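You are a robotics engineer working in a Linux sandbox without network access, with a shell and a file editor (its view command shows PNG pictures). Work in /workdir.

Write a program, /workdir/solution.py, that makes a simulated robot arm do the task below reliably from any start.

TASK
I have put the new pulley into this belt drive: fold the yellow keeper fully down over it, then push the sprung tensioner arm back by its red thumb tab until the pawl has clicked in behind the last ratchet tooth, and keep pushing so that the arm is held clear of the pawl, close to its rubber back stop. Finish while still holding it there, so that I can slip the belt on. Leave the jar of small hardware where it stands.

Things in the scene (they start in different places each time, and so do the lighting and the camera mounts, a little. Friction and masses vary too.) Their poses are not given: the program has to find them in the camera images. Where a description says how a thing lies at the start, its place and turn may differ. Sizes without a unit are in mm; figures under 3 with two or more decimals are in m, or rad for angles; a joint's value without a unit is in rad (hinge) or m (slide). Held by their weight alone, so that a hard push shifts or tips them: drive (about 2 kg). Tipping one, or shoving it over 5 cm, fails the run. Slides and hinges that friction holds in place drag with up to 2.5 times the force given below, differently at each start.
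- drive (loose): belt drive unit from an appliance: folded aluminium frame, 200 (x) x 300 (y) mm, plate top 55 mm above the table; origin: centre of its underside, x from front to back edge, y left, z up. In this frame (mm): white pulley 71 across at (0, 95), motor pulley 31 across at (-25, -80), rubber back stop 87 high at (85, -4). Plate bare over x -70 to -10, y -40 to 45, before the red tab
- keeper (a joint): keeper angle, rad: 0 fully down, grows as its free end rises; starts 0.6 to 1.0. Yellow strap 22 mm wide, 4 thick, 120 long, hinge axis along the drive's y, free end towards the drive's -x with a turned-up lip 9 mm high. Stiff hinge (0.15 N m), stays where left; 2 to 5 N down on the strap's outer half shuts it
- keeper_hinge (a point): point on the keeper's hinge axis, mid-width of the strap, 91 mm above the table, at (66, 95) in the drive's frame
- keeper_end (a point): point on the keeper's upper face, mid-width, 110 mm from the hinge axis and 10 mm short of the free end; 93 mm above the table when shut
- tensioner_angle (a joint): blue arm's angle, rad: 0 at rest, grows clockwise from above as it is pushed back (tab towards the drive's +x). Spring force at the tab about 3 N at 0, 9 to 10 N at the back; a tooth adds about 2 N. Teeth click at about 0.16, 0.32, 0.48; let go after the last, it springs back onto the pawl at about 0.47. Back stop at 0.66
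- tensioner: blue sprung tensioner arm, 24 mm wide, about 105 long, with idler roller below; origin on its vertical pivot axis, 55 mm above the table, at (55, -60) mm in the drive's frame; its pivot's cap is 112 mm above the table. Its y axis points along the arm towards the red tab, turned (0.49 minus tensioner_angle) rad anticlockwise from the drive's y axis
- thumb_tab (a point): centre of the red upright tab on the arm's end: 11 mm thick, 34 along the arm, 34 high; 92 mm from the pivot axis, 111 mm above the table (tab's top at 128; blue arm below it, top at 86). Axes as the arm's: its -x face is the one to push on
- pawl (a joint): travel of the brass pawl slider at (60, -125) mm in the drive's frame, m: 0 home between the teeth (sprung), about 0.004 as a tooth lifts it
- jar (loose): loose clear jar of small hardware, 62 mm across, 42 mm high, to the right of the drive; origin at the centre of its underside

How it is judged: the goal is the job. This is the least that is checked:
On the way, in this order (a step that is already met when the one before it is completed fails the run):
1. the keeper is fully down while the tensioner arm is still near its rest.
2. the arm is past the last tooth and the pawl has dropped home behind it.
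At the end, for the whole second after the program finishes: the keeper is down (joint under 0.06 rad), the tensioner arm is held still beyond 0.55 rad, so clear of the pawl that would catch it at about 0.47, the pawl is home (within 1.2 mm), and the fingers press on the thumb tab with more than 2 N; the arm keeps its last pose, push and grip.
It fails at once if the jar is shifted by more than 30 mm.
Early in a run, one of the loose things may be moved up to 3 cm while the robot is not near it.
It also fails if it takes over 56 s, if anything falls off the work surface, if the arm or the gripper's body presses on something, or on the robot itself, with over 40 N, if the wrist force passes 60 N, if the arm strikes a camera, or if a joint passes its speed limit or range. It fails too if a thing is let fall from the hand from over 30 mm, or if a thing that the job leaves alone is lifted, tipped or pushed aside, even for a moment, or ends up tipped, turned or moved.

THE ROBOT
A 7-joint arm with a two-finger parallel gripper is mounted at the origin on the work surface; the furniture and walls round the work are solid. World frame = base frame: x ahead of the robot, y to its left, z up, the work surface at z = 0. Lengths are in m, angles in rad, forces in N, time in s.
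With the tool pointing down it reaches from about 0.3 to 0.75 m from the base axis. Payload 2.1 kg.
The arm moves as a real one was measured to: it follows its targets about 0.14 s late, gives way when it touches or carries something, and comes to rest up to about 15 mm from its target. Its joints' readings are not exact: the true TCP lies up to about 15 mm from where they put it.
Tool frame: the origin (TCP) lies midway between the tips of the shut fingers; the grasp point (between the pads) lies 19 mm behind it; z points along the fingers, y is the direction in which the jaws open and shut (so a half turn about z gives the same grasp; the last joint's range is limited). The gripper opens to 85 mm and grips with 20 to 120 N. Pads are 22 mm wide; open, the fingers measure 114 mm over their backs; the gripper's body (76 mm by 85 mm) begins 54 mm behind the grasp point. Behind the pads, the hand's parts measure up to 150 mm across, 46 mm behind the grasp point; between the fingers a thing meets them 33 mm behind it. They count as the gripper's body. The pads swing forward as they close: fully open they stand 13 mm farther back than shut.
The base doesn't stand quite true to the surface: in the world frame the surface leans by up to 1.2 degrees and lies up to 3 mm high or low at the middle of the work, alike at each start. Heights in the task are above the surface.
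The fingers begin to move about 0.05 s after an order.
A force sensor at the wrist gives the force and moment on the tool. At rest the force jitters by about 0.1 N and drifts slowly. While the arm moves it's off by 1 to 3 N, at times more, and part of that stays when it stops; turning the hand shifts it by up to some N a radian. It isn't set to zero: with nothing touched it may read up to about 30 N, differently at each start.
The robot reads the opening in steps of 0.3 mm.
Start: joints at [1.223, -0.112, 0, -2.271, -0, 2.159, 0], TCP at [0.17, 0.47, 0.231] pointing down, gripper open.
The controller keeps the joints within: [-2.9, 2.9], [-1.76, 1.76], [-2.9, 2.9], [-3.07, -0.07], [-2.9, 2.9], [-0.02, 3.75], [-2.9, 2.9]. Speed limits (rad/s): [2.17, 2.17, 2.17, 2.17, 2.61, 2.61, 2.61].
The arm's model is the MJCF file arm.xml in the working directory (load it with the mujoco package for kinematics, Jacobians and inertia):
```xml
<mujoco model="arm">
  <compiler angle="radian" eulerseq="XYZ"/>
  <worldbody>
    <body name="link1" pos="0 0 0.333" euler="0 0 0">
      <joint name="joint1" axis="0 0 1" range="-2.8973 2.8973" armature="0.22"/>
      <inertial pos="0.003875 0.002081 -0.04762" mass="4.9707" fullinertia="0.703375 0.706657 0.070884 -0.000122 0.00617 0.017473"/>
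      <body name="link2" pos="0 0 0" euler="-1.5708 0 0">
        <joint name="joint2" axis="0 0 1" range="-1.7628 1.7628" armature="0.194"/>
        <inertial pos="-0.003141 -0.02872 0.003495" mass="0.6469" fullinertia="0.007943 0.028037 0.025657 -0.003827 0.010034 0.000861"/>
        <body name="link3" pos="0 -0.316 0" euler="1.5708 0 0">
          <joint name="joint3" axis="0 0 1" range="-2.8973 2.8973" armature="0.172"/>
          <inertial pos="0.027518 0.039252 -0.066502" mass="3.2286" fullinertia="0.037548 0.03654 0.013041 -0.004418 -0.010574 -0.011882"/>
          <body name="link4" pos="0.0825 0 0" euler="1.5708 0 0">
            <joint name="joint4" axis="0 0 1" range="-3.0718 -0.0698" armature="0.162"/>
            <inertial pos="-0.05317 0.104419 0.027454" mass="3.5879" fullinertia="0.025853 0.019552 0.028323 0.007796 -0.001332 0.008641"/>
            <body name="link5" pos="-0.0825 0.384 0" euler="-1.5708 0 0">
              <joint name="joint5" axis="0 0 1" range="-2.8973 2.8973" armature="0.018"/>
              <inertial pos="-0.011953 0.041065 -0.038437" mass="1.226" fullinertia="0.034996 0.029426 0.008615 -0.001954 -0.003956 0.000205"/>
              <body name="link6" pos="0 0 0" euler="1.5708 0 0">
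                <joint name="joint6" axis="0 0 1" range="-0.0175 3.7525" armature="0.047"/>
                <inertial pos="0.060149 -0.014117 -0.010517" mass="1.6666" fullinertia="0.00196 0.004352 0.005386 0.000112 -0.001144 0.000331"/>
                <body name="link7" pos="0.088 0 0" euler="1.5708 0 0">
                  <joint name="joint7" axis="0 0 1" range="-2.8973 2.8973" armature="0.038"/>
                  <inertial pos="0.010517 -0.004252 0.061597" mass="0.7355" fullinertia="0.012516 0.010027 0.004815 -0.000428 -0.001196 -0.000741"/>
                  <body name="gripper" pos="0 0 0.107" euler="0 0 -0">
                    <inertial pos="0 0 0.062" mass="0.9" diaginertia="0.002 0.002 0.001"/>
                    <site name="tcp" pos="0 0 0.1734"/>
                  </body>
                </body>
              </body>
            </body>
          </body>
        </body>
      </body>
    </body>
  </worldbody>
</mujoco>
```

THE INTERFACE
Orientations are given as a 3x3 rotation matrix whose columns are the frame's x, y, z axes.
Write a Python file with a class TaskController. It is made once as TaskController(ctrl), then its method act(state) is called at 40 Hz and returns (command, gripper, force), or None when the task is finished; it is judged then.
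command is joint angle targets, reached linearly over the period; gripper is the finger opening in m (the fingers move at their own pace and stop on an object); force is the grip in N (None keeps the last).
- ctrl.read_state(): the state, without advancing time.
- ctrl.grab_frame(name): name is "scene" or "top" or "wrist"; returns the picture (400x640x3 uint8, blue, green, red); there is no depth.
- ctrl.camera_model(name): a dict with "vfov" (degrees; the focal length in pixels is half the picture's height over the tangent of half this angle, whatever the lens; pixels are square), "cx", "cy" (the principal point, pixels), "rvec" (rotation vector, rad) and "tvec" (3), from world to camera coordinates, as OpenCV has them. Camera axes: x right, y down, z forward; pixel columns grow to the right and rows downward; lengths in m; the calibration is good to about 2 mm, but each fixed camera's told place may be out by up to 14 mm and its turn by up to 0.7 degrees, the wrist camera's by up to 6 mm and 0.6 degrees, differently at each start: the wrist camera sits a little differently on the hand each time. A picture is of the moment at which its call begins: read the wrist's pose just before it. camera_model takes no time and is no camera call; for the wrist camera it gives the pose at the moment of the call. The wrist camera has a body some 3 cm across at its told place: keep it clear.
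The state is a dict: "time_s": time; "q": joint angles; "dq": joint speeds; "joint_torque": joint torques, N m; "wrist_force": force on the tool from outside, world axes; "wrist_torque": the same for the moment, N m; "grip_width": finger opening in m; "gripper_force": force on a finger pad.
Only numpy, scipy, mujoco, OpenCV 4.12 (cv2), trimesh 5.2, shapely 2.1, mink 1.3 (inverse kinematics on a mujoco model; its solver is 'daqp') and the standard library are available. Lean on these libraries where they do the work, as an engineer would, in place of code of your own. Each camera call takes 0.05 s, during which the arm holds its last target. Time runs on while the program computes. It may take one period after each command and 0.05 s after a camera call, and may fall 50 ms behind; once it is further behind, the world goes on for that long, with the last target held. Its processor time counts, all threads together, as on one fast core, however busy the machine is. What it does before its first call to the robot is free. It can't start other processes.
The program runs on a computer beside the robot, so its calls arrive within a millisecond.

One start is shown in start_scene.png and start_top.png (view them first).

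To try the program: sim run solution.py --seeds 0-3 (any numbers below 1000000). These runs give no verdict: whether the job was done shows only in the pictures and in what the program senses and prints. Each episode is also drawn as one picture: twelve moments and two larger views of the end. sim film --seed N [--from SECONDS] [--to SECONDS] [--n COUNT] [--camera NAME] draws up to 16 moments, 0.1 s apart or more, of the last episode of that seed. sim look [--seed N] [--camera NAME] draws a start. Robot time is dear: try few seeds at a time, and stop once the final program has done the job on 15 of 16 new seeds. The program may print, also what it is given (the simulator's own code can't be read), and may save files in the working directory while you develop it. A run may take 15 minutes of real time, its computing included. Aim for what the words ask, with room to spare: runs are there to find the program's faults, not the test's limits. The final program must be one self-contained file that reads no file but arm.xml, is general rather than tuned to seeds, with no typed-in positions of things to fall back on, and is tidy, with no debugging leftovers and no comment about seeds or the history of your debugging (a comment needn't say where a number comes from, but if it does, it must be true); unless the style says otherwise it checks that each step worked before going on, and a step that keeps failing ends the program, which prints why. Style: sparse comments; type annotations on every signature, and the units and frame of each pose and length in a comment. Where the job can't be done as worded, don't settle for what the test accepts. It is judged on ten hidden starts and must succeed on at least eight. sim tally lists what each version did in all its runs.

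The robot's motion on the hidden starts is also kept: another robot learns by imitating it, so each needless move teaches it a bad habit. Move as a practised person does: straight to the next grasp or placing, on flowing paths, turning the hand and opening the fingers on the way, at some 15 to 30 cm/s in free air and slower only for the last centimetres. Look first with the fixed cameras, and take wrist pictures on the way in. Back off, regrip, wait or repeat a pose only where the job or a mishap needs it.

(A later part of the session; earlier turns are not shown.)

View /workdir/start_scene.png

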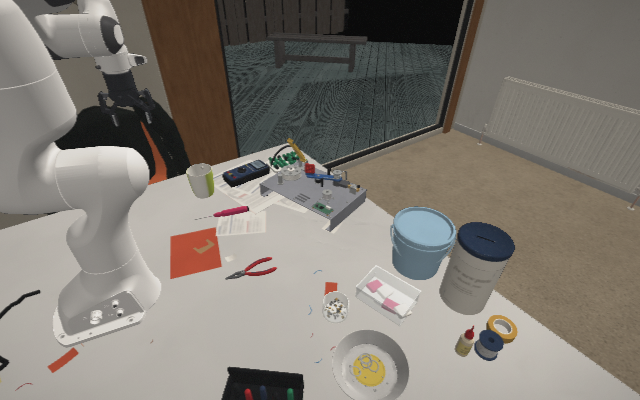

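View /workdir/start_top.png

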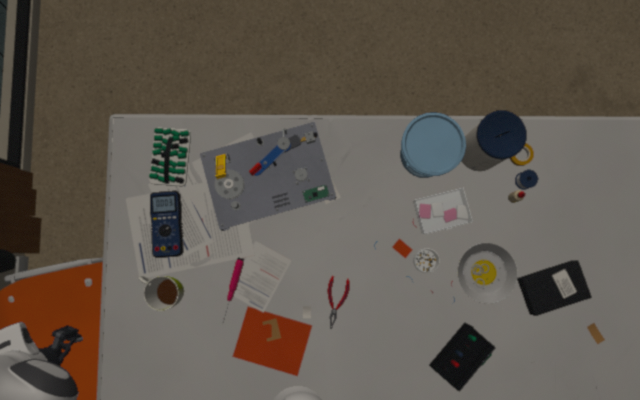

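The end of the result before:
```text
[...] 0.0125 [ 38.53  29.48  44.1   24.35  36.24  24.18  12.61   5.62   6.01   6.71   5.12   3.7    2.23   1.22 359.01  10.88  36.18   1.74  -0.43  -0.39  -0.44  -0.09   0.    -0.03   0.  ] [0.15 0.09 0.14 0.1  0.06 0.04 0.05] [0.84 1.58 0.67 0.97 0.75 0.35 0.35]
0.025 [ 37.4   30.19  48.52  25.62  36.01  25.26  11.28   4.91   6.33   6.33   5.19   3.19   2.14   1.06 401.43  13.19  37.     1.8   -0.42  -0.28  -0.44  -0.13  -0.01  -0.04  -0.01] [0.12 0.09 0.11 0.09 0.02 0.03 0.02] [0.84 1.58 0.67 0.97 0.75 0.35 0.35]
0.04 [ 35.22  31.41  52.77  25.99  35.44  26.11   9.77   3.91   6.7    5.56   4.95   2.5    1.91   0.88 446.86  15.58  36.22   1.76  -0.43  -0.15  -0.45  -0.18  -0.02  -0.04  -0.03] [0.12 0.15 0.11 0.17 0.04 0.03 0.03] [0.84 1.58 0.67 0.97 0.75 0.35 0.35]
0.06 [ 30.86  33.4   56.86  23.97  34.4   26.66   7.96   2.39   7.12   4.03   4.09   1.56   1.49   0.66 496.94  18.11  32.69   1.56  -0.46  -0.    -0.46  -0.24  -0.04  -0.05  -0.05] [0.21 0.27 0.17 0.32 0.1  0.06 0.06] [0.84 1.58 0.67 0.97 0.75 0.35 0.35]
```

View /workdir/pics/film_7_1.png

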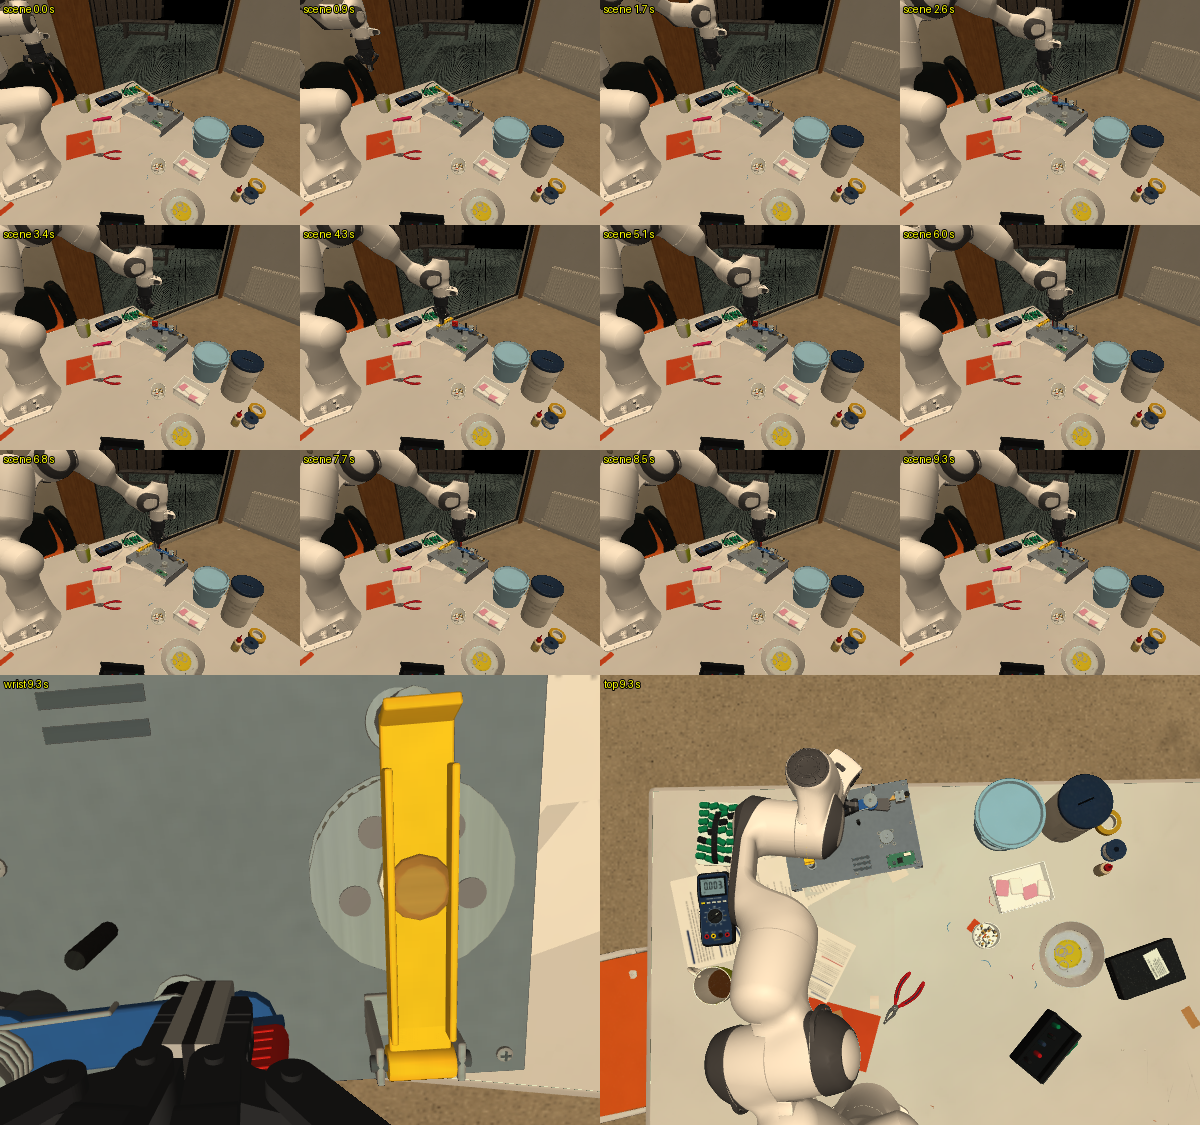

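```bash
cd /workdir; cat > id2.py <<'E'
import pickle,glob,numpy as np,mujoco
np.set_printoptions(suppress=True,precision=2,linewidth=200)
m=mujoco.MjModel.from_xml_path('arm.xml'); d=mujoco.MjData(m)
from scipy.signal import savgol_filter as sg
Kq=np.diag([40,30,50,25,35,25,10.]);Dq=np.diag([4,6,5,5,3,2,1.]);Kx=np.diag([400]*3+[15]*3);Dx=np.diag([37]*3+[2]*3)
for f in sorted(glob.glob('d/p_*.pkl')):
    _,_,log=pickle.load(open(f,'rb')); R=[];V=[]
    t=np.array([s['time_s'] for s,_ in log]); t[0]=.15; q=np.array([s['q'] for s,_ in log]); dq=np.array([s['dq'] for s,_ in log]); c=np.array([c for _,c in log])
    C=np.array([np.interp(t-.028,t+.025,x) for x in c.T]).T; ddq=np.gradient(sg(dq,5,2,axis=0),t,axis=0)
    for i in range(3,len(t)-3):
        d.qpos[:]=q[i]; d.qvel[:]=dq[i]; mujoco.mj_forward(m,d); Mq=np.zeros(7); mujoco.mj_mulM(m,d,Mq,ddq[i])
        J=np.zeros((6,7)); mujoco.mj_jacBody(m,d,J[:3],J[3:],m.body('gripper').id)
        R.append((Kq+J.T@Kx@J)@(C[i]-q[i])-(Dq+J.T@Dx@J)@dq[i]-Mq); V.append(dq[i])
    R=np.array(R);V=np.array(V); o=[]
    for j in range(7):
        k=np.abs(V[:,j])>.015; A=np.c_[np.sign(V[k,j]),V[k,j],np.ones(k.sum())]; x=np.linalg.lstsq(A,R[k,j],rcond=None)[0]; o.append([*x,(A@x-R[k,j]).std()])
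    print(np.array(o).T)
E
python id2.py; python - <<'E'
import pickle,cv2,numpy as np
log,p=pickle.load(open('/workdir/d/r_1_-7_-3.pkl','rb'))
z=lambda i:cv2.resize(cv2.convertScaleAbs(p[i]['img'][230:400,0:340],alpha=1.5),None,fx=4,fy=4,interpolation=cv2.INTER_CUBIC)
cv2.imwrite('/workdir/m.png',np.vstack([z(4),z(6)]))
E
```

View /workdir/m.png

```text
[[ 1.23  1.37  0.15  0.96  0.85  0.34  0.36]
 [-1.77  0.64 -2.37 -0.42 -0.18  0.18 -0.07]
 [-0.07 -1.16 -0.15  0.44  0.03 -0.01 -0.01]
 [ 0.21  0.11  0.19  0.15  0.01  0.03  0.02]]
[[ 0.69  1.34  0.2   0.95  0.86  0.33  0.37]
 [-1.76  0.72 -2.21 -0.3  -0.18  0.32 -0.17]
 [-0.69 -1.23 -0.2   0.45  0.02 -0.02 -0.02]
 [ 0.26  0.12  0.28  0.18  0.01  0.04  0.03]]
[[ 0.71  1.3   0.64  0.92  0.86  0.34  0.35]
 [-1.78  0.87 -2.09 -0.25 -0.17  0.28  0.01]
 [-0.71 -1.4   0.15  0.49  0.03 -0.01 -0.01]
 [ 0.27  0.13  0.26  0.18  0.01  0.03  0.02]]
[[ 1.26  1.31  0.52  0.85  0.86  0.34  0.4 ]
 [-1.25  0.63 -2.19 -0.07 -0.16  0.32 -0.39]
 [-0.16 -1.46 -0.03  0.45  0.01 -0.02 -0.01]
 [ 0.34  0.15  0.36  0.19  0.01  0.04  0.04]]
```

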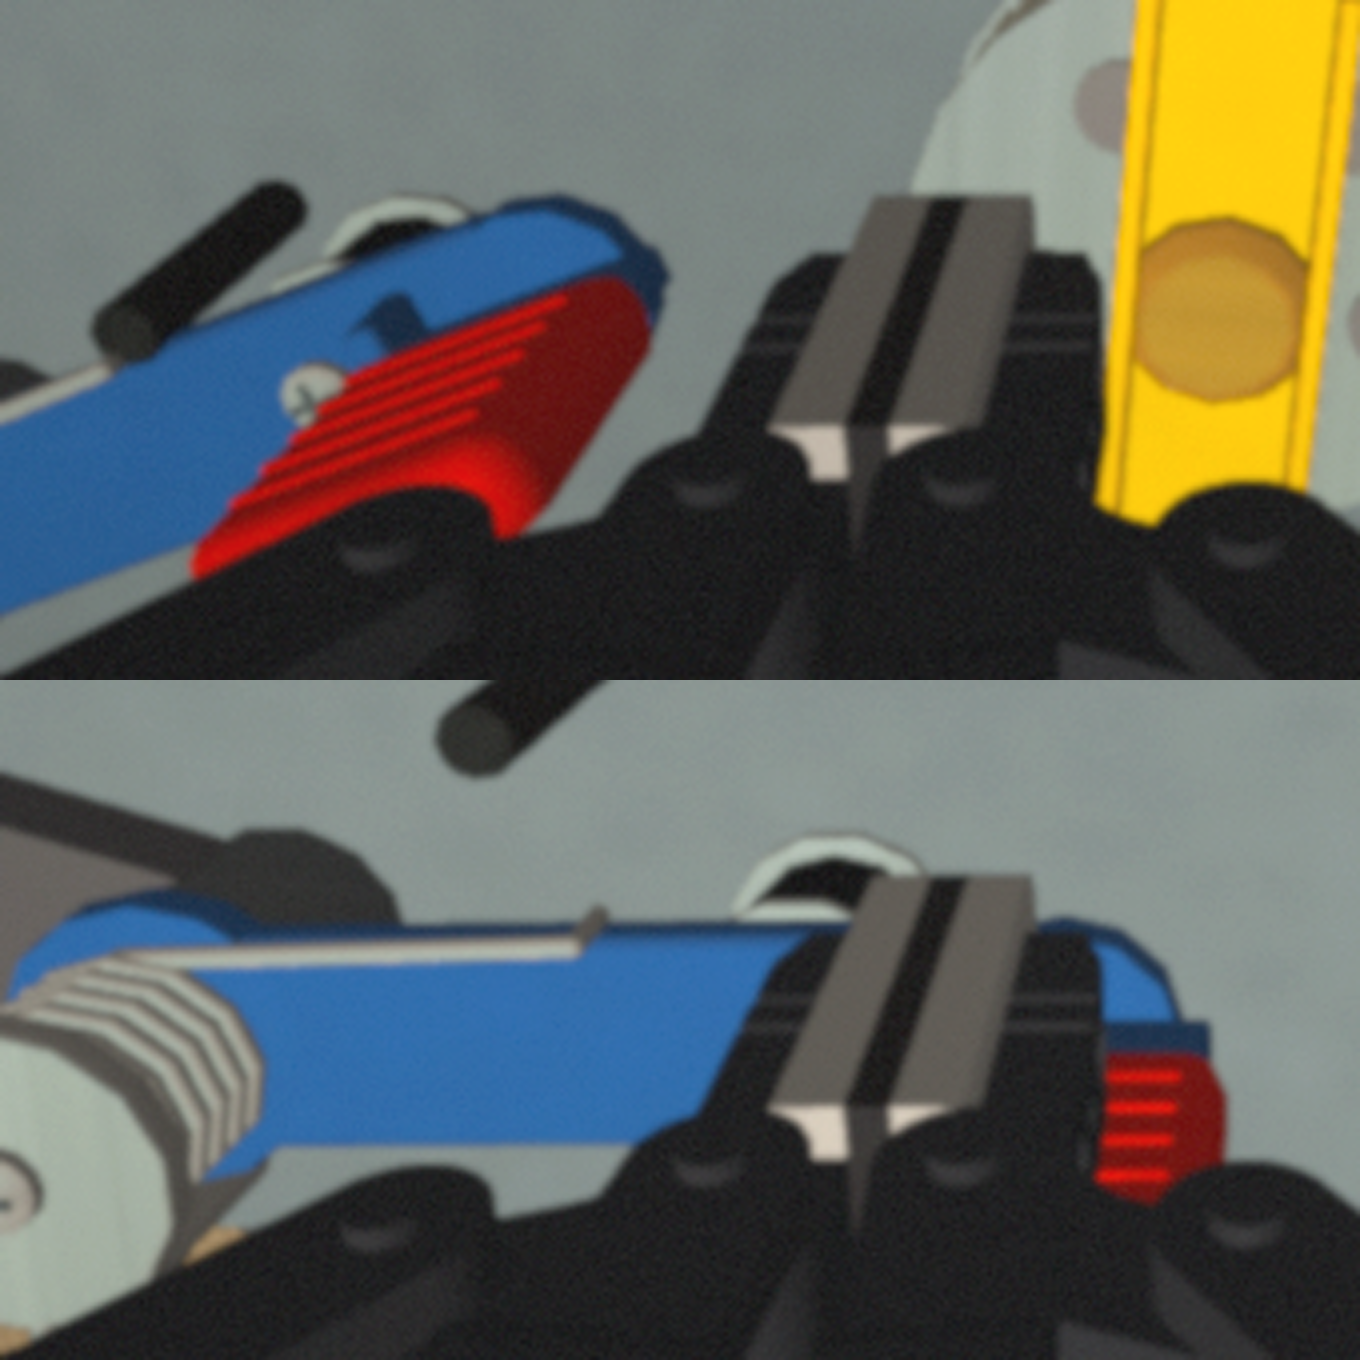

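```bash
cd /workdir; cp solution.py v1.py; python - <<'E'
s=open('v1.py').read()
def between(a,b): return s[s.index(a):s.index(b)]
head='''"""Fold the belt drive's keeper down, then push the tensioner back and hold it there.

The shut fingers fold the keeper. The tab is then pinched across its faces, so that the hand can
bear down while it pushes: a level push can slide the drive before the last tooth clicks.

Lengths are in m, angles in rad, forces in N and times in s unless marked otherwise.
World frame: the robot's base, as the joint readings give it.
Drive frame: centre of the drive's underside, x to its back edge, y left, z up.
A hand pose is (x, y, z, yaw of tool x) of the TCP with the fingers pointing down.
"""
from collections import deque
from itertools import product
from typing import Any, Callable, Generator, Iterable, Optional

import cv2
import mink
import mujoco
import numpy as np
from scipy.interpolate import BSpline
from scipy.spatial.transform import Rotation

Array = np.ndarray
Motion = Generator[None, None, Any]  # yields once per control period

PERIOD = 0.025
ATTEMPTS = 3

HINGE = np.array([0.066, 0.095, 0.091])  # m, drive frame
PIVOT = np.array([0.055, -0.060, 0.055])  # m, drive frame
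STRAP_FACE = 0.002  # m above the hinge axis, keeper shut
REST_HEADING = 0.49  # rad from the drive's y axis to the resting tensioner
TAB_RADIUS = 0.092  # m from the pivot axis
TAB_THICKNESS = 0.011  # m
TIP_EDGE = np.array([-0.011, 0.0, 0.0])  # m, tool frame: the shut fingertips' edge nearest the camera
TIP_HALF_THICKNESS = 0.008  # m along tool y, fingers shut

PRESS_RADIUS = 0.095  # m from the hinge axis to the fingers' leading edge
ENTRY_MARGIN = 0.15  # rad behind the keeper at which its arc is joined
KEEPER_SHUT = 0.05  # rad
PINCH_HEIGHT = 0.100  # m, drive frame z of the fingertips on the tab
PINCH_OPENING = 0.040  # m
HOLD_ANGLE = 0.63  # rad
HOLD_BAND = (0.60, 0.69)  # rad

GRIP_FORCE = 45.0
SEAT_FORCE = 7.0
BEAR_DOWN_FORCE = 20.0
PUSH_FORCE_LIMIT = 19.0
BUMP_FORCE = 20.0

# A drive state: origin (m, world), yaw, pitch, roll, keeper angle, tensioner angle (rad).
X, Y, Z, YAW, PITCH, ROLL, KEEPER, TENSIONER = range(8)
# How far a drive state may be out before each kind of picture.
SPREAD_TOP = np.array([0.03, 0.03, 0.001, 0.2, 0.005, 0.005, 0.3, 0.003])
SPREAD_APPROACH = np.array([0.03, 0.03, 0.008, 0.05, 0.01, 0.01, 0.05, 0.003])
SPREAD_KEEPER = np.array([0.01, 0.01, 0.002, 0.02, 0.006, 0.006, 0.2, 0.003])
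SPREAD_TENSIONER = np.array([0.004, 0.002, 0.001, 0.03, 0.004, 0.004, 0.003, 0.05])


'''
model=between('class TaskFailed','class Camera')
model=model.replace('''        corners((-11.2, 11.2), (0, 92.5), (29.5, 31)),
        corners((-8.5, 8.5), (101,), (29.5, 31)),
        corners((0,), (104.5,), (29.5, 31)),
    ])],
''','''        corners((-11.5, 11.5), (0, 92.5), (29, 31)),
        corners((-8.5, 8.5), (101,), (29, 31)),
        corners((0,), (104.5,), (29, 31)),
    ])],
    "spring": [corners((-20, 20), (-20, 22), (31, 57)), corners((-17, -3), (0, 62), (31, 34))],
''').replace('''"arm": tensioner,
              "plate"''','''"arm": tensioner,
              "spring": tensioner, "plate"''').replace('''the keeper about its hinge, the tab and arm about the pivot,
# the plate in the drive frame. Ribs and roundings are fitted to wrist pictures.''','''the keeper about its hinge, the plate in the drive frame, the
# rest about the pivot. "spring" is a generous bound on what covers the arm's blue.''')
cam=between('class Camera','class Picture')
pic='''def finger_template() -> Array:
    """The shut fingers as the wrist camera shows them, with the middle of TIP_EDGE at pixel (64, 12)."""
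    template = np.full((68, 108), 100, np.uint8)
    backs = [(-34, 14.7), (31, 14.7), (37, 22), (37, 57.5), (-59, 57.5), (-42, 22)]
    pads = [(-18.5, 0), (19.5, 0), (10, 57.5), (-41, 57.5)]
    seam = [(-4, 0), (5, 0), (-12, 57.5), (-22, 57.5)]
    for outline, shade in ((backs, 18), (pads, 55), (seam, 18)):
        cv2.fillPoly(template, [np.int32((np.array(outline) + [64, 12]) * 16)], shade, cv2.LINE_AA, 4)
    return cv2.GaussianBlur(template, (0, 0), 1.0)


def find_fingertips(image: Array, expected: Array) -> tuple[Array, float]:
    """Pixel of TIP_EDGE near the expected one, and the score of the match."""
    reach, template = 32, finger_template()
    left, top = np.round(expected).astype(int) - [64, 12] - reach
    window = image[top:top + template.shape[0] + 2 * reach, left:left + template.shape[1] + 2 * reach]
    scores = cv2.matchTemplate(np.minimum(window.max(axis=2), 100), template, cv2.TM_CCOEFF_NORMED)
    _, score, _, place = cv2.minMaxLoc(scores)
    return np.array(place) + [left + 64.0, top + 12.0], score


def hand_mask(tip: Array, opening: float) -> Array:
    """Wrist-picture pixels that the hand may cover, from the fingertips' pixel and the opening (m)."""
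    spread = 1600 * opening  # px
    outline = tip + [(-28 - spread, -6), (28 + spread, -6), (44 + spread, 14), (46 + 1.3 * spread, 48),
                     (260, 80), (330, 200), (-330, 200), (-300, 80), (-66 - 1.3 * spread, 48), (-46 - spread, 14)]
    return cv2.fillPoly(np.zeros((400, 640), np.uint8), [np.int32(outline)], 1)


class Picture:
    """One camera picture, and the fit of the drive's model to the outlines in it."""

    def __init__(self, image: Array, camera: Camera, hidden: Array) -> None:
        self.image, self.camera, self.hidden = image, camera, hidden
'''+between('        hue, saturation','        self.hidden = np.zeros')+'\n'+between('    def search','    def fit')+'''    def fit(self, guess: Array, spread: Array, needed: str, wide: bool) -> Optional[Array]:
        """Drive state that explains the picture, or None if the `needed` part or the plate does not match.

        A `wide` fit copes with a guess that is some centimetres out.
        """
        outlines = self._colour_outlines(guess, 0.06 if wide else 0.015)
        if needed not in outlines:
            return None
        state = guess
        if wide:
            sliding = spread * [1, 1, 0.1, 1, 0.1, 0.1, 0.3, 1]
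            state, _ = self._refine(outlines, state, guess, sliding, (60, 40, 30, 20, 12))
        outlines = self._off_spring(outlines, state)
        state, _ = self._refine(outlines, state, guess, spread, (8, 5, 3, 2, 1.5))
        for reach, scales in ((14, (6, 3, 2, 1)), (4, (1, 1, 1))):
            outlines["plate"] = self._plate_outline(state, reach)
            state, shares = self._refine(outlines, state, guess, spread, scales)
        matched = shares.get(needed, 0) > 0.5 and shares.get("plate", 0) > 0.5 and len(outlines["plate"]) > 10
        return state if matched else None

    def _colour_outlines(self, state: Array, reach: float) -> dict[str, Array]:
        """Contour pixels of the coloured blobs within `reach` m of each part's predicted place."""
        points = vertices(state[None])[0]
        pixels = self.camera.project(points)
        outlines = {}
        for part in COLOURED:
            rows = np.concatenate(PIECES[part])
            hull = cv2.convexHull(pixels[rows].astype(np.float32))
            scale = np.linalg.norm(points[rows].mean(axis=0) - self.camera.position) / self.camera.focal  # m per px
            blobs = [c for c in self.contours[part] if 0.08 < cv2.contourArea(c) / cv2.contourArea(hull) < 2
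                     and -cv2.pointPolygonTest(hull, tuple(c.mean(axis=0)), True) * scale < reach]
            contour = np.vstack([np.zeros((0, 2), int), *blobs])
            covered = self.hidden
            if part == "arm":
                covered = covered | cv2.dilate(self.masks["tab"] | self.masks["keeper"], np.ones((7, 7), np.uint8))
            contour = contour[inside(contour, 1) & (covered[contour[:, 1], contour[:, 0]] == 0)]
            if len(contour) > 10:
                outlines[part] = contour[::1 + len(contour) // 160].astype(float)
        return outlines

    def _off_spring(self, outlines: dict[str, Array], state: Array) -> dict[str, Array]:
        """The outlines without the arm's contour pixels that border on the spring."""
        if "arm" not in outlines:
            return outlines
        pixels = self.camera.project(vertices(state[None])[0])
        covered = np.zeros_like(self.hidden)
        for rows in PIECES["spring"]:
            cv2.fillConvexPoly(covered, cv2.convexHull(np.int32(pixels[rows])), 1)
        columns, lines = outlines["arm"].astype(int).T
        return {**outlines, "arm": outlines["arm"][covered[lines, columns] == 0]}

'''+between('    def _plate_outline','def nearest_edges')
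pic=pic.replace('"""Strongest colour steps within','"""Innermost clear colour steps within').replace("np.linspace(start, end, 54)[2:-2]","np.linspace(start, end, 70)[2:-2]")
pic=pic.replace('''            edge = offsets[2:-2][step.argmax(axis=1)] - 0.5  # like contours, half a pixel inside
            found.append((points + edge[:, None] * normal)[step.max(axis=1) > 12])
''','''            clear = (step > np.maximum(14, 0.3 * step.max(axis=1, keepdims=True))) & (step == maximum_filter1d(step, 7))
            edge = offsets[2:-2][clear.argmax(axis=1)] - 0.5  # like contours, half a pixel inside
            found.append((points + edge[:, None] * normal)[clear.any(axis=1)])
''').replace("-> tuple[Array, float]:\n        \"\"\"Robust","-> tuple[Array, dict[str, float]]:\n        \"\"\"Robust").replace("the share of inliers","each part's share of inliers")
pic=pic.replace('''        return state, float(np.mean(np.abs(residual) < 1.5))
''','''        inliers = np.split(np.abs(residual) < 2.0, np.cumsum([len(seen) for seen in outlines.values()]))
        return state, {part: float(good.mean()) for part, good in zip(outlines, inliers) if len(good)}
''')
head=head.replace("from scipy.spatial","from scipy.ndimage import maximum_filter1d\nfrom scipy.spatial")
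ne=between('def nearest_edges','class Arm')
rest='''class Arm:
    """Turns hand poses and forces into joint targets, through a model of the arm's soft servo."""

    # Servo gains and friction, fitted to the arm's logged motion.
    JOINT_STIFFNESS = np.diag([40.0, 30, 50, 25, 35, 25, 10])  # N m/rad
    JOINT_DAMPING = np.diag([3.0, 6, 3.5, 5, 3, 2, 1])  # N m s/rad
    FLANGE_STIFFNESS = np.diag([400.0] * 3 + [15.0] * 3)  # N/m, N m/rad
    FLANGE_DAMPING = np.diag([37.0] * 3 + [2.0] * 3)  # N s/m, N m s/rad
    FRICTION = np.array([0.9, 1.2, 0.5, 0.85, 0.75, 0.3, 0.32])  # N m
    DELAY = 0.028  # s
    SMOOTHING = 20.0  # 1/s

    def __init__(self) -> None:
        self.model = mujoco.MjModel.from_xml_path("arm.xml")
        self.data = mujoco.MjData(self.model)
        self.ik = mink.Configuration(self.model)
        self.task = mink.FrameTask("tcp", "site", position_cost=1.0, orientation_cost=0.3)
        self.limits = [mink.ConfigurationLimit(self.model, min_distance_from_limits=0.08)]
        self.plan, self.rate, self.acceleration = np.zeros((3, 10))  # seven joints, then the force (world)
        self.clock = 0.0  # s, when the plan's latest point is commanded
        self.history: deque[Array] = deque(maxlen=12)  # rows of (time due, joints, joint speeds)
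        self.trim = np.zeros(7)  # N m
        self.command = np.zeros(7)

    def tool(self, joints: Array) -> tuple[Array, Array]:
        """Position (m) and rotation of the tool frame in the world."""
        self.data.qpos[:] = joints
        mujoco.mj_kinematics(self.model, self.data)
        return self.data.site("tcp").xpos.copy(), self.data.site("tcp").xmat.reshape(3, 3).copy()

    def start(self, state: dict) -> None:
        self.command = np.array(state["q"])
        self.plan[:7], self.clock = self.command, state["time_s"]
        self.ik.update(self.command)
        self.history.append(np.r_[self.clock, self.command, np.zeros(7)])

    def advance(self, position: Array, rotation: Array, force: Array) -> None:
        """Extend the plan by one period towards a tool pose (m, world) and a force to exert (world)."""
        self.task.set_target(mink.SE3.from_rotation_and_translation(mink.SO3.from_matrix(rotation), position))
        for _ in range(2):
            velocity = mink.solve_ik(self.ik, [self.task], PERIOD, "daqp", damping=1e-5, limits=self.limits)
            self.ik.integrate_inplace(velocity, PERIOD)
        gap = np.r_[self.ik.q, force] - self.plan
        self.acceleration = self.SMOOTHING ** 2 * gap - 2 * self.SMOOTHING * self.rate
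        self.rate = self.rate + PERIOD * self.acceleration
        self.plan = self.plan + PERIOD * self.rate
        self.clock += PERIOD
        self.history.append(np.r_[self.clock + self.DELAY, self.plan[:7], self.rate[:7]])

    def servo(self, state: dict, free: bool) -> None:
        """Set the joint targets that make the arm follow the plan. Steady errors are trimmed only when `free`."""
        times, *columns = np.array(self.history).T
        due = np.array([np.interp(state["time_s"], times, column) for column in columns])
        error, rate_error = due[:7] - state["q"], due[7:] - state["dq"]
        self.data.qpos[:] = self.plan[:7]
        mujoco.mj_forward(self.model, self.data)
        flange, tip, inertial = np.zeros((6, 7)), np.zeros((3, 7)), np.zeros(7)
        mujoco.mj_jacBody(self.model, self.data, flange[:3], flange[3:], self.model.body("gripper").id)
        mujoco.mj_jacSite(self.model, self.data, tip, None, self.model.site("tcp").id)
        mujoco.mj_mulM(self.model, self.data, inertial, self.acceleration[:7])
        stiffness = self.JOINT_STIFFNESS + flange.T @ self.FLANGE_STIFFNESS @ flange
        damping = self.JOINT_DAMPING + flange.T @ self.FLANGE_DAMPING @ flange
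        if free:
            self.trim += 2.0 * PERIOD * stiffness @ error
        torque = (inertial + damping @ (self.rate[:7] + 0.3 * rate_error) + stiffness @ error + self.trim
                  + self.FRICTION * np.tanh(self.rate[:7] / 0.015) + tip.T @ self.plan[7:])
        self.command = self.plan[:7] + np.linalg.solve(stiffness, torque)


def keeper_pose(angle: float) -> Array:
    """Hand pose (drive frame) with the shut fingers' leading edge on the keeper at this angle."""
    edge = HINGE + turn("y", angle) @ [-PRESS_RADIUS, 0, STRAP_FACE]
    return np.append(edge + [TIP_HALF_THICKNESS, 0, 0], np.pi / 2)


def tab_pose(angle: float, beyond: float = 0.0, above: float = 0.0) -> Array:
    """Hand pose (drive frame) astride the tab at this tensioner angle, moved out along the arm and up (m)."""
    heading = REST_HEADING - angle
    place = PIVOT + turn("z", heading) @ [0, TAB_RADIUS + beyond, 0]
    return np.array([place[0], place[1], PINCH_HEIGHT + above, heading + np.pi / 2])


def tab_angle(pose: Array) -> float:
    """Tensioner angle that puts the tab at a hand pose (drive frame)."""
    return float(REST_HEADING - np.arctan2(PIVOT[0] - pose[0], pose[1] - PIVOT[1]))


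def spring_force(angle: float) -> float:
    """Nominal force (N) of the tensioner's spring at the tab."""
    return 3.0 + 10.0 * angle


'''+between('class Path','class TaskController')+'''class TaskController:
    def __init__(self, ctrl: Any) -> None:
        cv2.setNumThreads(1)
        self.arm = Arm()
        self.ctrl = ctrl
        self.state = ctrl.read_state()
        self.arm.start(self.state)
        self.drive = np.zeros(8)  # latest estimate of the drive state
        self.frame = np.zeros(8)  # drive state the hand moves by; glides after the estimate
        self.target = np.zeros(4)  # hand pose, drive frame
        self.speed = 0.0  # m/s
        self.opening = 0.0  # m
        self.free = True  # no contact is expected
        self.bear_down = 0.0  # N, wanted while the tab is held
        self.slack = 0.0  # rad, seen tensioner angle less the one that the hand's place implies
        self.fingertips: Optional[Array] = None  # px in the wrist picture
        self.fingertip_score = 0.7
        self.force_zero = np.array(self.state["wrist_force"])
        self.forces: deque[Array] = deque([self.force_zero], maxlen=8)
        self.job = self._do_job()

    def act(self, state: dict) -> Optional[tuple[Array, float, float]]:
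        self.state = state
        self.forces.append(np.array(state["wrist_force"]))
        try:
            next(self.job)
        except StopIteration:
            return None
        except TaskFailed as reason:
            print(f"Giving up: {reason}.")
            return None
        return self.arm.command, self.opening, GRIP_FORCE

    def _do_job(self) -> Motion:
        yield from self._find_drive()
        for _ in range(ATTEMPTS):
            if (yield from self._reach_keeper()) and (yield from self._fold_keeper()) \\
                    and (yield from self._reach_tab()) and (yield from self._pinch_tab()):
                break
            yield from self._rise_and_survey()
        else:
            raise TaskFailed("could not fold the keeper and take hold of the tab")
        for attempt in range(ATTEMPTS):
            yield from self._push_tensioner(BEAR_DOWN_FORCE + 5.0 * attempt)
            if (yield from self._check_hold()):
                return
        raise TaskFailed("the tensioner does not come to rest near its back stop")

    # Sensing

    def _hand(self) -> Array:
        """Measured hand pose, drive frame."""
        position, rotation = self.arm.tool(self.state["q"])
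        axes = turn("ZYX", self.frame[YAW:KEEPER])
        heading = rotation[:, 0] @ axes
        return np.append((position - self.frame[:3]) @ axes, np.arctan2(heading[1], heading[0]))

    def _force(self) -> Array:
        """Contact force on the hand, drive frame."""
        return (np.mean(list(self.forces)[-2:], axis=0) - self.force_zero) @ turn("z", self.frame[YAW])

    def _zero_force(self) -> None:
        self.force_zero = np.mean(self.forces, axis=0)

    def _push_direction(self) -> Array:
        """Tool y in the drive frame: the way the pinched tab travels."""
        return np.array([np.sin(self.target[3]), -np.cos(self.target[3]), 0.0])

    def _push_force(self) -> float:
        return float(-self._force() @ self._push_direction())

    def _wrist_picture(self) -> Picture:
        """A wrist picture, with the camera's place corrected by where it shows the fingertips."""
        camera = Camera(self.ctrl.camera_model("wrist"))
        position, rotation = self.arm.tool(self.state["q"])
        opening = self.state["grip_width"]
        image = self.ctrl.grab_frame("wrist")
        self.state = self.ctrl.read_state()
        edge = position + rotation @ TIP_EDGE
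        expected = camera.project(edge)
        if opening < 0.001:
            pixel, score = find_fingertips(image, expected)
            if score > self.fingertip_score:
                self.fingertips, self.fingertip_score = pixel, score
        tip = expected if self.fingertips is None else self.fingertips
        depth = (edge - camera.position) @ camera.rotation[2]
        camera.position -= (tip - expected) * depth / camera.focal @ camera.rotation[:2]
        return Picture(image, camera, hand_mask(tip, opening))

    def _keeper_shift(self) -> float:
        """How far (m) the latest estimate puts the keeper from where the hand is aiming."""
        places = [state[:3] + turn("ZYX", state[YAW:KEEPER]) @ self.target[:3] for state in (self.drive, self.frame)]
        return float(np.linalg.norm(places[0] - places[1]))

    # Motion

    def _load(self) -> Array:
        """Force for the hand to exert, drive frame."""
        if not self.bear_down:
            return np.zeros(3)
        angle = tab_angle(self.target)
        down = self.bear_down * np.clip(0.3 + angle / 0.2, 0, 1)
        return spring_force(angle) * self._push_direction() - [0, 0, down]

    def _step(self, next_pose: Callable[[], Array], lead: float = 0.0) -> Motion:
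        """Bring the plan up to the end of this period plus `lead` s, a hand pose (drive frame) at a time."""
        self.arm.clock = max(self.arm.clock, self.state["time_s"] - 3 * PERIOD)
        while self.arm.clock < self.state["time_s"] + lead + PERIOD / 2:
            self.frame = self.frame + 0.15 * (self.drive - self.frame)
            self.target = next_pose()
            axes = turn("ZYX", self.frame[YAW:KEEPER])
            rotation = axes @ turn("z", self.target[3]) @ np.diag([1.0, -1.0, -1.0])
            self.arm.advance(self.frame[:3] + axes @ self.target[:3], rotation, axes @ self._load())
        self.arm.servo(self.state, self.free)
        yield

    def _follow(self, path: Path, speed_at: Callable[[float], float], stop: Callable[[float], bool] = lambda _: False,
                looks: Iterable[float] = (), look: Callable[[], Any] = lambda: None) -> Motion:
        """Run along a path, calling `look` at the given stations (m). Returns whether `stop` cut it short."""
        station, pending = 0.0, sorted(looks)

        def next_pose() -> Array:
            nonlocal station
            self.speed += np.clip(speed_at(station) - self.speed, -1.0 * PERIOD, 0.6 * PERIOD)
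            station += self.speed * PERIOD
            return path.pose(station)

        while not stop(station):
            if station >= path.length:
                return False
            if np.linalg.norm(self._force()) > BUMP_FORCE + self.bear_down:
                self.arm.command = np.array(self.state["q"])
                yield
                raise TaskFailed("the hand ran into something")
            # The joint targets stand still during a picture, so they run ahead just before one.
            looking = bool(pending) and station >= pending[0]
            yield from self._step(next_pose, PERIOD if looking else 0.0)
            if looking:
                pending.pop(0)
                look()
        return True

    def _stay(self, duration: float, until: Callable[[], bool] = lambda: False) -> Motion:
        self.speed = 0.0
        end = self.state["time_s"] + duration
        while self.state["time_s"] < end and not until():
            yield from self._step(lambda: self.target)

    # Steps

    def _find_drive(self) -> Motion:
        for _ in range(ATTEMPTS):
            camera = Camera(self.ctrl.camera_model("top"))
            picture = Picture(self.ctrl.grab_frame("top"), camera, np.zeros((400, 640), np.uint8))
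            self.state = self.ctrl.read_state()
            guess = picture.search()
            found = None if guess is None else picture.fit(guess, SPREAD_TOP, "keeper", wide=True)
            if found is not None:
                self.drive, self.frame = found, found.copy()
                self.target = self._hand()
                return
            for _ in range(12):
                yield
        raise TaskFailed("the top camera does not show the drive")

    def _reach_keeper(self) -> Motion:
        """Swing in to just behind the keeper's upper face. Returns whether the wrist camera placed the drive."""
        sightings = []

        def look() -> None:
            found = self._wrist_picture().fit(self.drive, SPREAD_APPROACH, "keeper", wide=True)
            sightings.append(found is not None)
            if found is not None:
                self.drive = found

        def speed_at(station: float) -> float:
            left = path.length - station
            return 0.02 if left < 0.04 and self._keeper_shift() > 0.008 else slowing(0.27, 0.09, left - 0.03)

        entry = keeper_pose(self.drive[KEEPER] + ENTRY_MARGIN)
        above = entry + [0.012, 0.0, 0.06, 0]
        poses = [self.target, above, entry + [0.008, 0, 0.016, 0], entry]
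        if np.linalg.norm(self.target[:2] - entry[:2]) > 0.15:
            over = entry + [0.0, 0.01, 0.12, 0]
            poses[1:1] = [np.r_[(0.55 * self.target + 0.45 * over)[:2], over[2], np.pi / 2], over]
        path = Path(poses)
        looks = [path.length - left for left in (0.125, 0.075, 0.035, 0.008) if left < path.length]
        unseen = yield from self._follow(path, speed_at, lambda station: path.length - station < 0.02
                                         and not any(sightings), looks, look)
        return not unseen

    def _fold_keeper(self) -> Motion:
        """Follow the keeper's arc and press. Returns whether it seated at the height where it should."""
        def look() -> None:
            guess = self.drive.copy()
            hand = self._hand()
            guess[KEEPER] = min(guess[KEEPER], np.arctan2(hand[2] - HINGE[2], HINGE[0] - hand[0] + TIP_HALF_THICKNESS))
            found = self._wrist_picture().fit(guess, SPREAD_KEEPER, "keeper", wide=True)
            shifts.append(0.0 if found is None else np.linalg.norm(found[:2] - self.drive[:2]))

        def seated() -> bool:
            return self._force()[2] > SEAT_FORCE and self._hand()[2] < shut[2] + 0.015

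        self._zero_force()
        self.free = False
        shifts = [0.0]
        shut = keeper_pose(0.0)
        arc = [keeper_pose(angle) for angle in np.linspace(self.drive[KEEPER] + ENTRY_MARGIN, 0.0, 8)[1:]]
        path = Path([self.target, *arc, shut - [0, 0, 0.01, 0], shut - [0, 0, 0.022, 0]])
        seat = path.station(shut)
        yield from self._follow(path, lambda station: slowing(0.10, 0.028, seat - 0.004 - station),
                                lambda _: seated() or max(shifts) > 0.010, [0.03] if seat > 0.06 else [], look)
        self.touch = self._hand()
        self.speed, self.target = 0.0, np.append(self._hand()[:3], shut[3])
        return seated() and abs(self.target[2] - shut[2]) < 0.007

    def _reach_tab(self) -> Motion:
        """Lift off and slide the opening fingers on over the tab's end. Returns whether the keeper is down."""
        sightings = []

        def look() -> None:
            found = self._wrist_picture().fit(self.drive, SPREAD_KEEPER, "keeper", wide=True)
            sightings.append(found is not None and found[KEEPER] < KEEPER_SHUT)
            if sightings[-1]:
                self.drive = found

        def stop(station: float) -> bool:
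            if station > 0.012:
                self.opening = PINCH_OPENING if path.length - station > 0.004 else 0.0
            return len(sightings) == 2 and not any(sightings)

        self.drive[KEEPER] = 0.0
        path = Path([self.target, self.target + [0, 0, 0.018, 0], tab_pose(0.0, 0.075, 0.026) - [0, 0, 0, 0.2],
                     tab_pose(0.0, 0.045, 0.014), tab_pose(0.0, 0.02, 0.003), tab_pose(0.0)])
        return not (yield from self._follow(path, lambda station: slowing(0.15, 0.03, path.length - 0.003 - station),
                                            stop, [0.022, 0.04], look))

    def _pinch_tab(self) -> Motion:
        """Close on the tab. Returns whether something of its thickness is held."""
        def gripping() -> bool:
            return self.state["gripper_force"] > 0.4 * GRIP_FORCE and self.state["grip_width"] < 2 * TAB_THICKNESS

        self.opening = 0.0
        yield from self._stay(0.12)
        self._zero_force()
        yield from self._stay(1.0, gripping)
        return gripping() and abs(self.state["grip_width"] - TAB_THICKNESS) < 0.005

    def _rise_and_survey(self) -> Motion:
        """After a mishap: let go, rise above the keeper and find the drive afresh."""
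        self.speed = 0.0
        if self.opening or self.state["grip_width"] > 0.002:
            self.opening = PINCH_OPENING
            yield from self._stay(0.3)
        view = np.array([0.03, HINGE[1] - 0.01, 0.27, np.pi / 2])  # drive frame
        clear = np.r_[self.target[:2], 0.23, self.target[3]]
        path = Path([self.target, clear, clear, view])
        yield from self._follow(path, lambda station: slowing(0.2, 0.03, path.length - station))
        self.opening, self.free = 0.0, True
        yield from self._stay(0.2)
        picture = self._wrist_picture()
        for angle in (0.0, 0.3, 0.6, 0.9):
            guess = self.drive.copy()
            guess[KEEPER] = angle
            found = picture.fit(guess, np.maximum(SPREAD_APPROACH, SPREAD_KEEPER), "keeper", wide=True)
            if found is not None:
                self.drive = found
                return
            yield
        raise TaskFailed("the wrist camera has lost the drive")

    def _see_tensioner(self) -> Optional[float]:
        """Tensioner angle in a wrist picture. Also notes how far the hand's place is out from it."""
        guess = self.drive.copy()
        implied = tab_angle(self._hand())
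        guess[TENSIONER] = implied + self.slack
        found = self._wrist_picture().fit(guess, SPREAD_TENSIONER, "arm", wide=False)
        if found is None:
            return None
        self.slack = found[TENSIONER] - implied
        return float(found[TENSIONER])

    def _push_tensioner(self, bear_down: float) -> Motion:
        """Push the tab round its arc while bearing down, aiming by the tensioner angle seen on the way."""
        def left() -> float:
            """Distance (m) that the tab has yet to go."""
            return (HOLD_ANGLE - self.slack - tab_angle(self._hand())) * TAB_RADIUS

        self.bear_down = bear_down
        start = tab_angle(self.target)
        path = Path([tab_pose(angle) for angle in np.linspace(start, start + 0.85, 14)])
        looks = [(angle - start) * TAB_RADIUS for angle in (0.3, 0.48) if angle > start]
        yield from self._follow(path, lambda _: min(0.05, 0.004 + 2.5 * left()),
                                lambda _: left() < 0.0015 or self._push_force() > PUSH_FORCE_LIMIT,
                                looks, self._see_tensioner)

    def _check_hold(self) -> Motion:
        """Let the hand settle on fixed joint targets. Returns whether it holds the tensioner near its stop."""
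        yield from self._stay(0.3)
        for _ in range(6):
            yield
        angle = self._see_tensioner()
        print(f"Holding the tensioner at {angle} rad with {self._push_force():.1f} N.")
        return True
'''
open('solution.py','w').write(head+model+cam+pic+ne+rest)
E
cat > simtest.py <<'E'
import numpy as np,mujoco,solution as S,time
np.set_printoptions(suppress=True,precision=1,linewidth=200)
m=mujoco.MjModel.from_xml_path('arm.xml'); m.opt.gravity[:]=0; m.opt.timestep=.001; m.dof_frictionloss[:]=[1.1,1.35,.5,.95,.86,.34,.36]; m.dof_solimp[:,:2]=.99;m.dof_solref[:,0]=.005
d=mujoco.MjData(m); d.qpos[:]=[1.223,-.112,0,-2.271,0,2.159,0]
Kq=np.diag([40,30,50,25,35,25,10.]);Dq=np.diag([3,6,3.5,5,3,2,1.]);Kx=np.diag([400]*3+[15]*3);Dx=np.diag([37]*3+[2]*3)
T=[0];C=[d.qpos.copy()]
def run(dt,c):
    T.append(T[-1]+dt);C.append(c.copy())
    for i in range(round(dt*1000)):
        cc=np.array([np.interp(d.time-.028,T[-6:],x) for x in np.array(C[-6:]).T]); J=np.zeros((6,7)); mujoco.mj_jacBody(m,d,J[:3],J[3:],m.body('gripper').id)
        d.qfrc_applied[:]=(Kq+J.T@Kx@J)@(cc-d.qpos)-(Dq+J.T@Dx@J)@d.qvel+[0,1.3,0,-.45,0,0,0]; mujoco.mj_step(m,d)
        L.append((d.time,*d.site_xpos[0]))
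L=[]; mujoco.mj_forward(m,d)
class Ctrl:
    def read_state(s): return dict(time_s=round(d.time,4),q=d.qpos.copy(),dq=d.qvel+np.random.randn(7)*5e-4,wrist_force=np.zeros(3),grip_width=0,gripper_force=0)
    def grab_frame(s): run(.05,C[-1])
c=Ctrl(); tc=S.TaskController(c)
class P:
    def fit(s,g,*a,**k): return g
def wp(): c.grab_frame(); tc.state=c.read_state(); return P()
tc._wrist_picture=wp
tc.drive=np.array([.55,.03,0,.2,0,0,.8,0]); tc.frame=tc.drive.copy(); tc.target=tc._hand()
def job():
    yield from tc._reach_keeper(); yield from tc._fold_keeper(); yield from tc._reach_tab(); yield from tc._stay(.5)
tc.job=job(); H={}
while True:
    t0=time.process_time(); r=tc.act(c.read_state()); t0=time.process_time()-t0
    if r is None: break
    for h in tc.arm.history: H[round(h[0],3)]=h[1:8]
    run(.025,r[0])
L=np.array(L); ts=sorted(H)
for t in ts[::4]:
    p=np.array([np.interp(t,L[:,0],x) for x in L[:,1:].T]); p2=np.array([np.interp(t+.01,L[:,0],x) for x in L[:,1:].T]); print(t,(p-tc.arm.tool(H[t])[0])*1e3,round(np.linalg.norm(p2-p)*100,3))
E
python simtest.py
```

```text
0.0 [0. 0. 0.] 0.0
0.128 [-0.6  0.8 -0.4] 0.023
0.228 [-1.   1.9 -2.1] 0.085
0.328 [-0.4  1.9 -3. ] 0.157
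0.428 [ 0.5  1.6 -2.4] 0.213
0.528 [ 0.5  1.2 -1.3] 0.257
0.628 [ 0.5  0.8 -0.6] 0.265
0.728 [ 0.3  0.7 -0.7] 0.264
0.828 [ 0.1  0.8 -1. ] 0.266
0.928 [-0.   0.7 -1.5] 0.27
1.028 [-0.1  0.5 -1.4] 0.271
1.128 [ 0.1  0.5 -0.9] 0.27
1.228 [-0.2  0.4 -0.5] 0.268
1.328 [-0.5  0.3 -0.2] 0.269
1.428 [-0.5  0.3 -0.3] 0.268
1.528 [-0.4  0.3 -0.4] 0.274
1.628 [-0.   0.  -0.4] 0.27
1.728 [ 0.   0.2 -0.4] 0.27
1.828 [-0.2  0.1 -0.3] 0.269
1.928 [-0.5 -0.1 -0.1] 0.269
2.028 [-0.3 -0.1  0.2] 0.267
2.128 [ 0.2 -0.7  0.2] 0.241
2.228 [ 0.4 -0.4  0.6] 0.207
2.328 [ 0.6 -0.3 -0.1] 0.182
2.428 [-0.1  0.3 -0.5] 0.149
2.528 [-0.1  0.4 -0.3] 0.12
2.628 [-0.1 -0.3  0.1] 0.093
2.728 [-0.  -0.5  0.7] 0.09
2.828 [-0.1 -0.1  0.6] 0.096
2.928 [-0.6  0.  -0.8] 0.075
3.028 [ 0.2 -0.2 -0.5] 0.078
3.128 [ 0.7 -0.8 -0.1] 0.096
3.228 [ 0.4 -0.8  0. ] 0.102
3.328 [ 0.1 -0.5 -0.3] 0.099
3.428 [ 0.1 -0.6 -0.1] 0.096
3.528 [-0.2 -0.3  0.4] 0.098
3.628 [-0.3 -0.1  0.5] 0.1
3.728 [-0.4  0.   0.1] 0.093
3.828 [-0.3  0.1 -0.4] 0.065
3.928 [-0.1 -0.1 -0.4] 0.034
4.028 [ 0.1 -0.2  0.2] 0.026
4.128 [0.1 0.1 0.6] 0.028
4.228 [0.3 0.2 0.5] 0.03
4.328 [0.5 0.1 0.4] 0.03
4.428 [0.6 0.1 0.3] 0.028
4.528 [0.7 0.1 0.3] 0.027
4.628 [0.8 0.1 0.4] 0.027
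4.728 [0.9 0.1 0.5] 0.028
4.828 [ 0.6  0.  -0.4] 0.006
4.928 [ 0.5 -0.  -1. ] 0.046
5.028 [ 0.3 -0.6 -1.5] 0.104
5.128 [ 0.  -0.5 -0.9] 0.146
5.228 [-0.6  1.   0.3] 0.142
5.328 [-0.9  1.2  1.6] 0.141
5.428 [-0.6 -0.2  1.2] 0.15
5.528 [-0.8 -0.8 -0.4] 0.141
5.628 [-0.3 -0.2 -0.9] 0.114
5.728 [ 0.2  0.3 -0.5] 0.087
5.828 [-0.  -0.2 -0.1] 0.061
5.928 [-0.2 -0.6  0.2] 0.036
6.028 [-0.1 -0.8  0.2] 0.007
6.128 [-0.5 -0.4  0.2] 0.0
6.228 [-0.6 -0.2  0.2] 0.0
6.328 [-0.7 -0.2  0.2] 0.0
6.428 [-0.7 -0.1  0.2] 0.0
```

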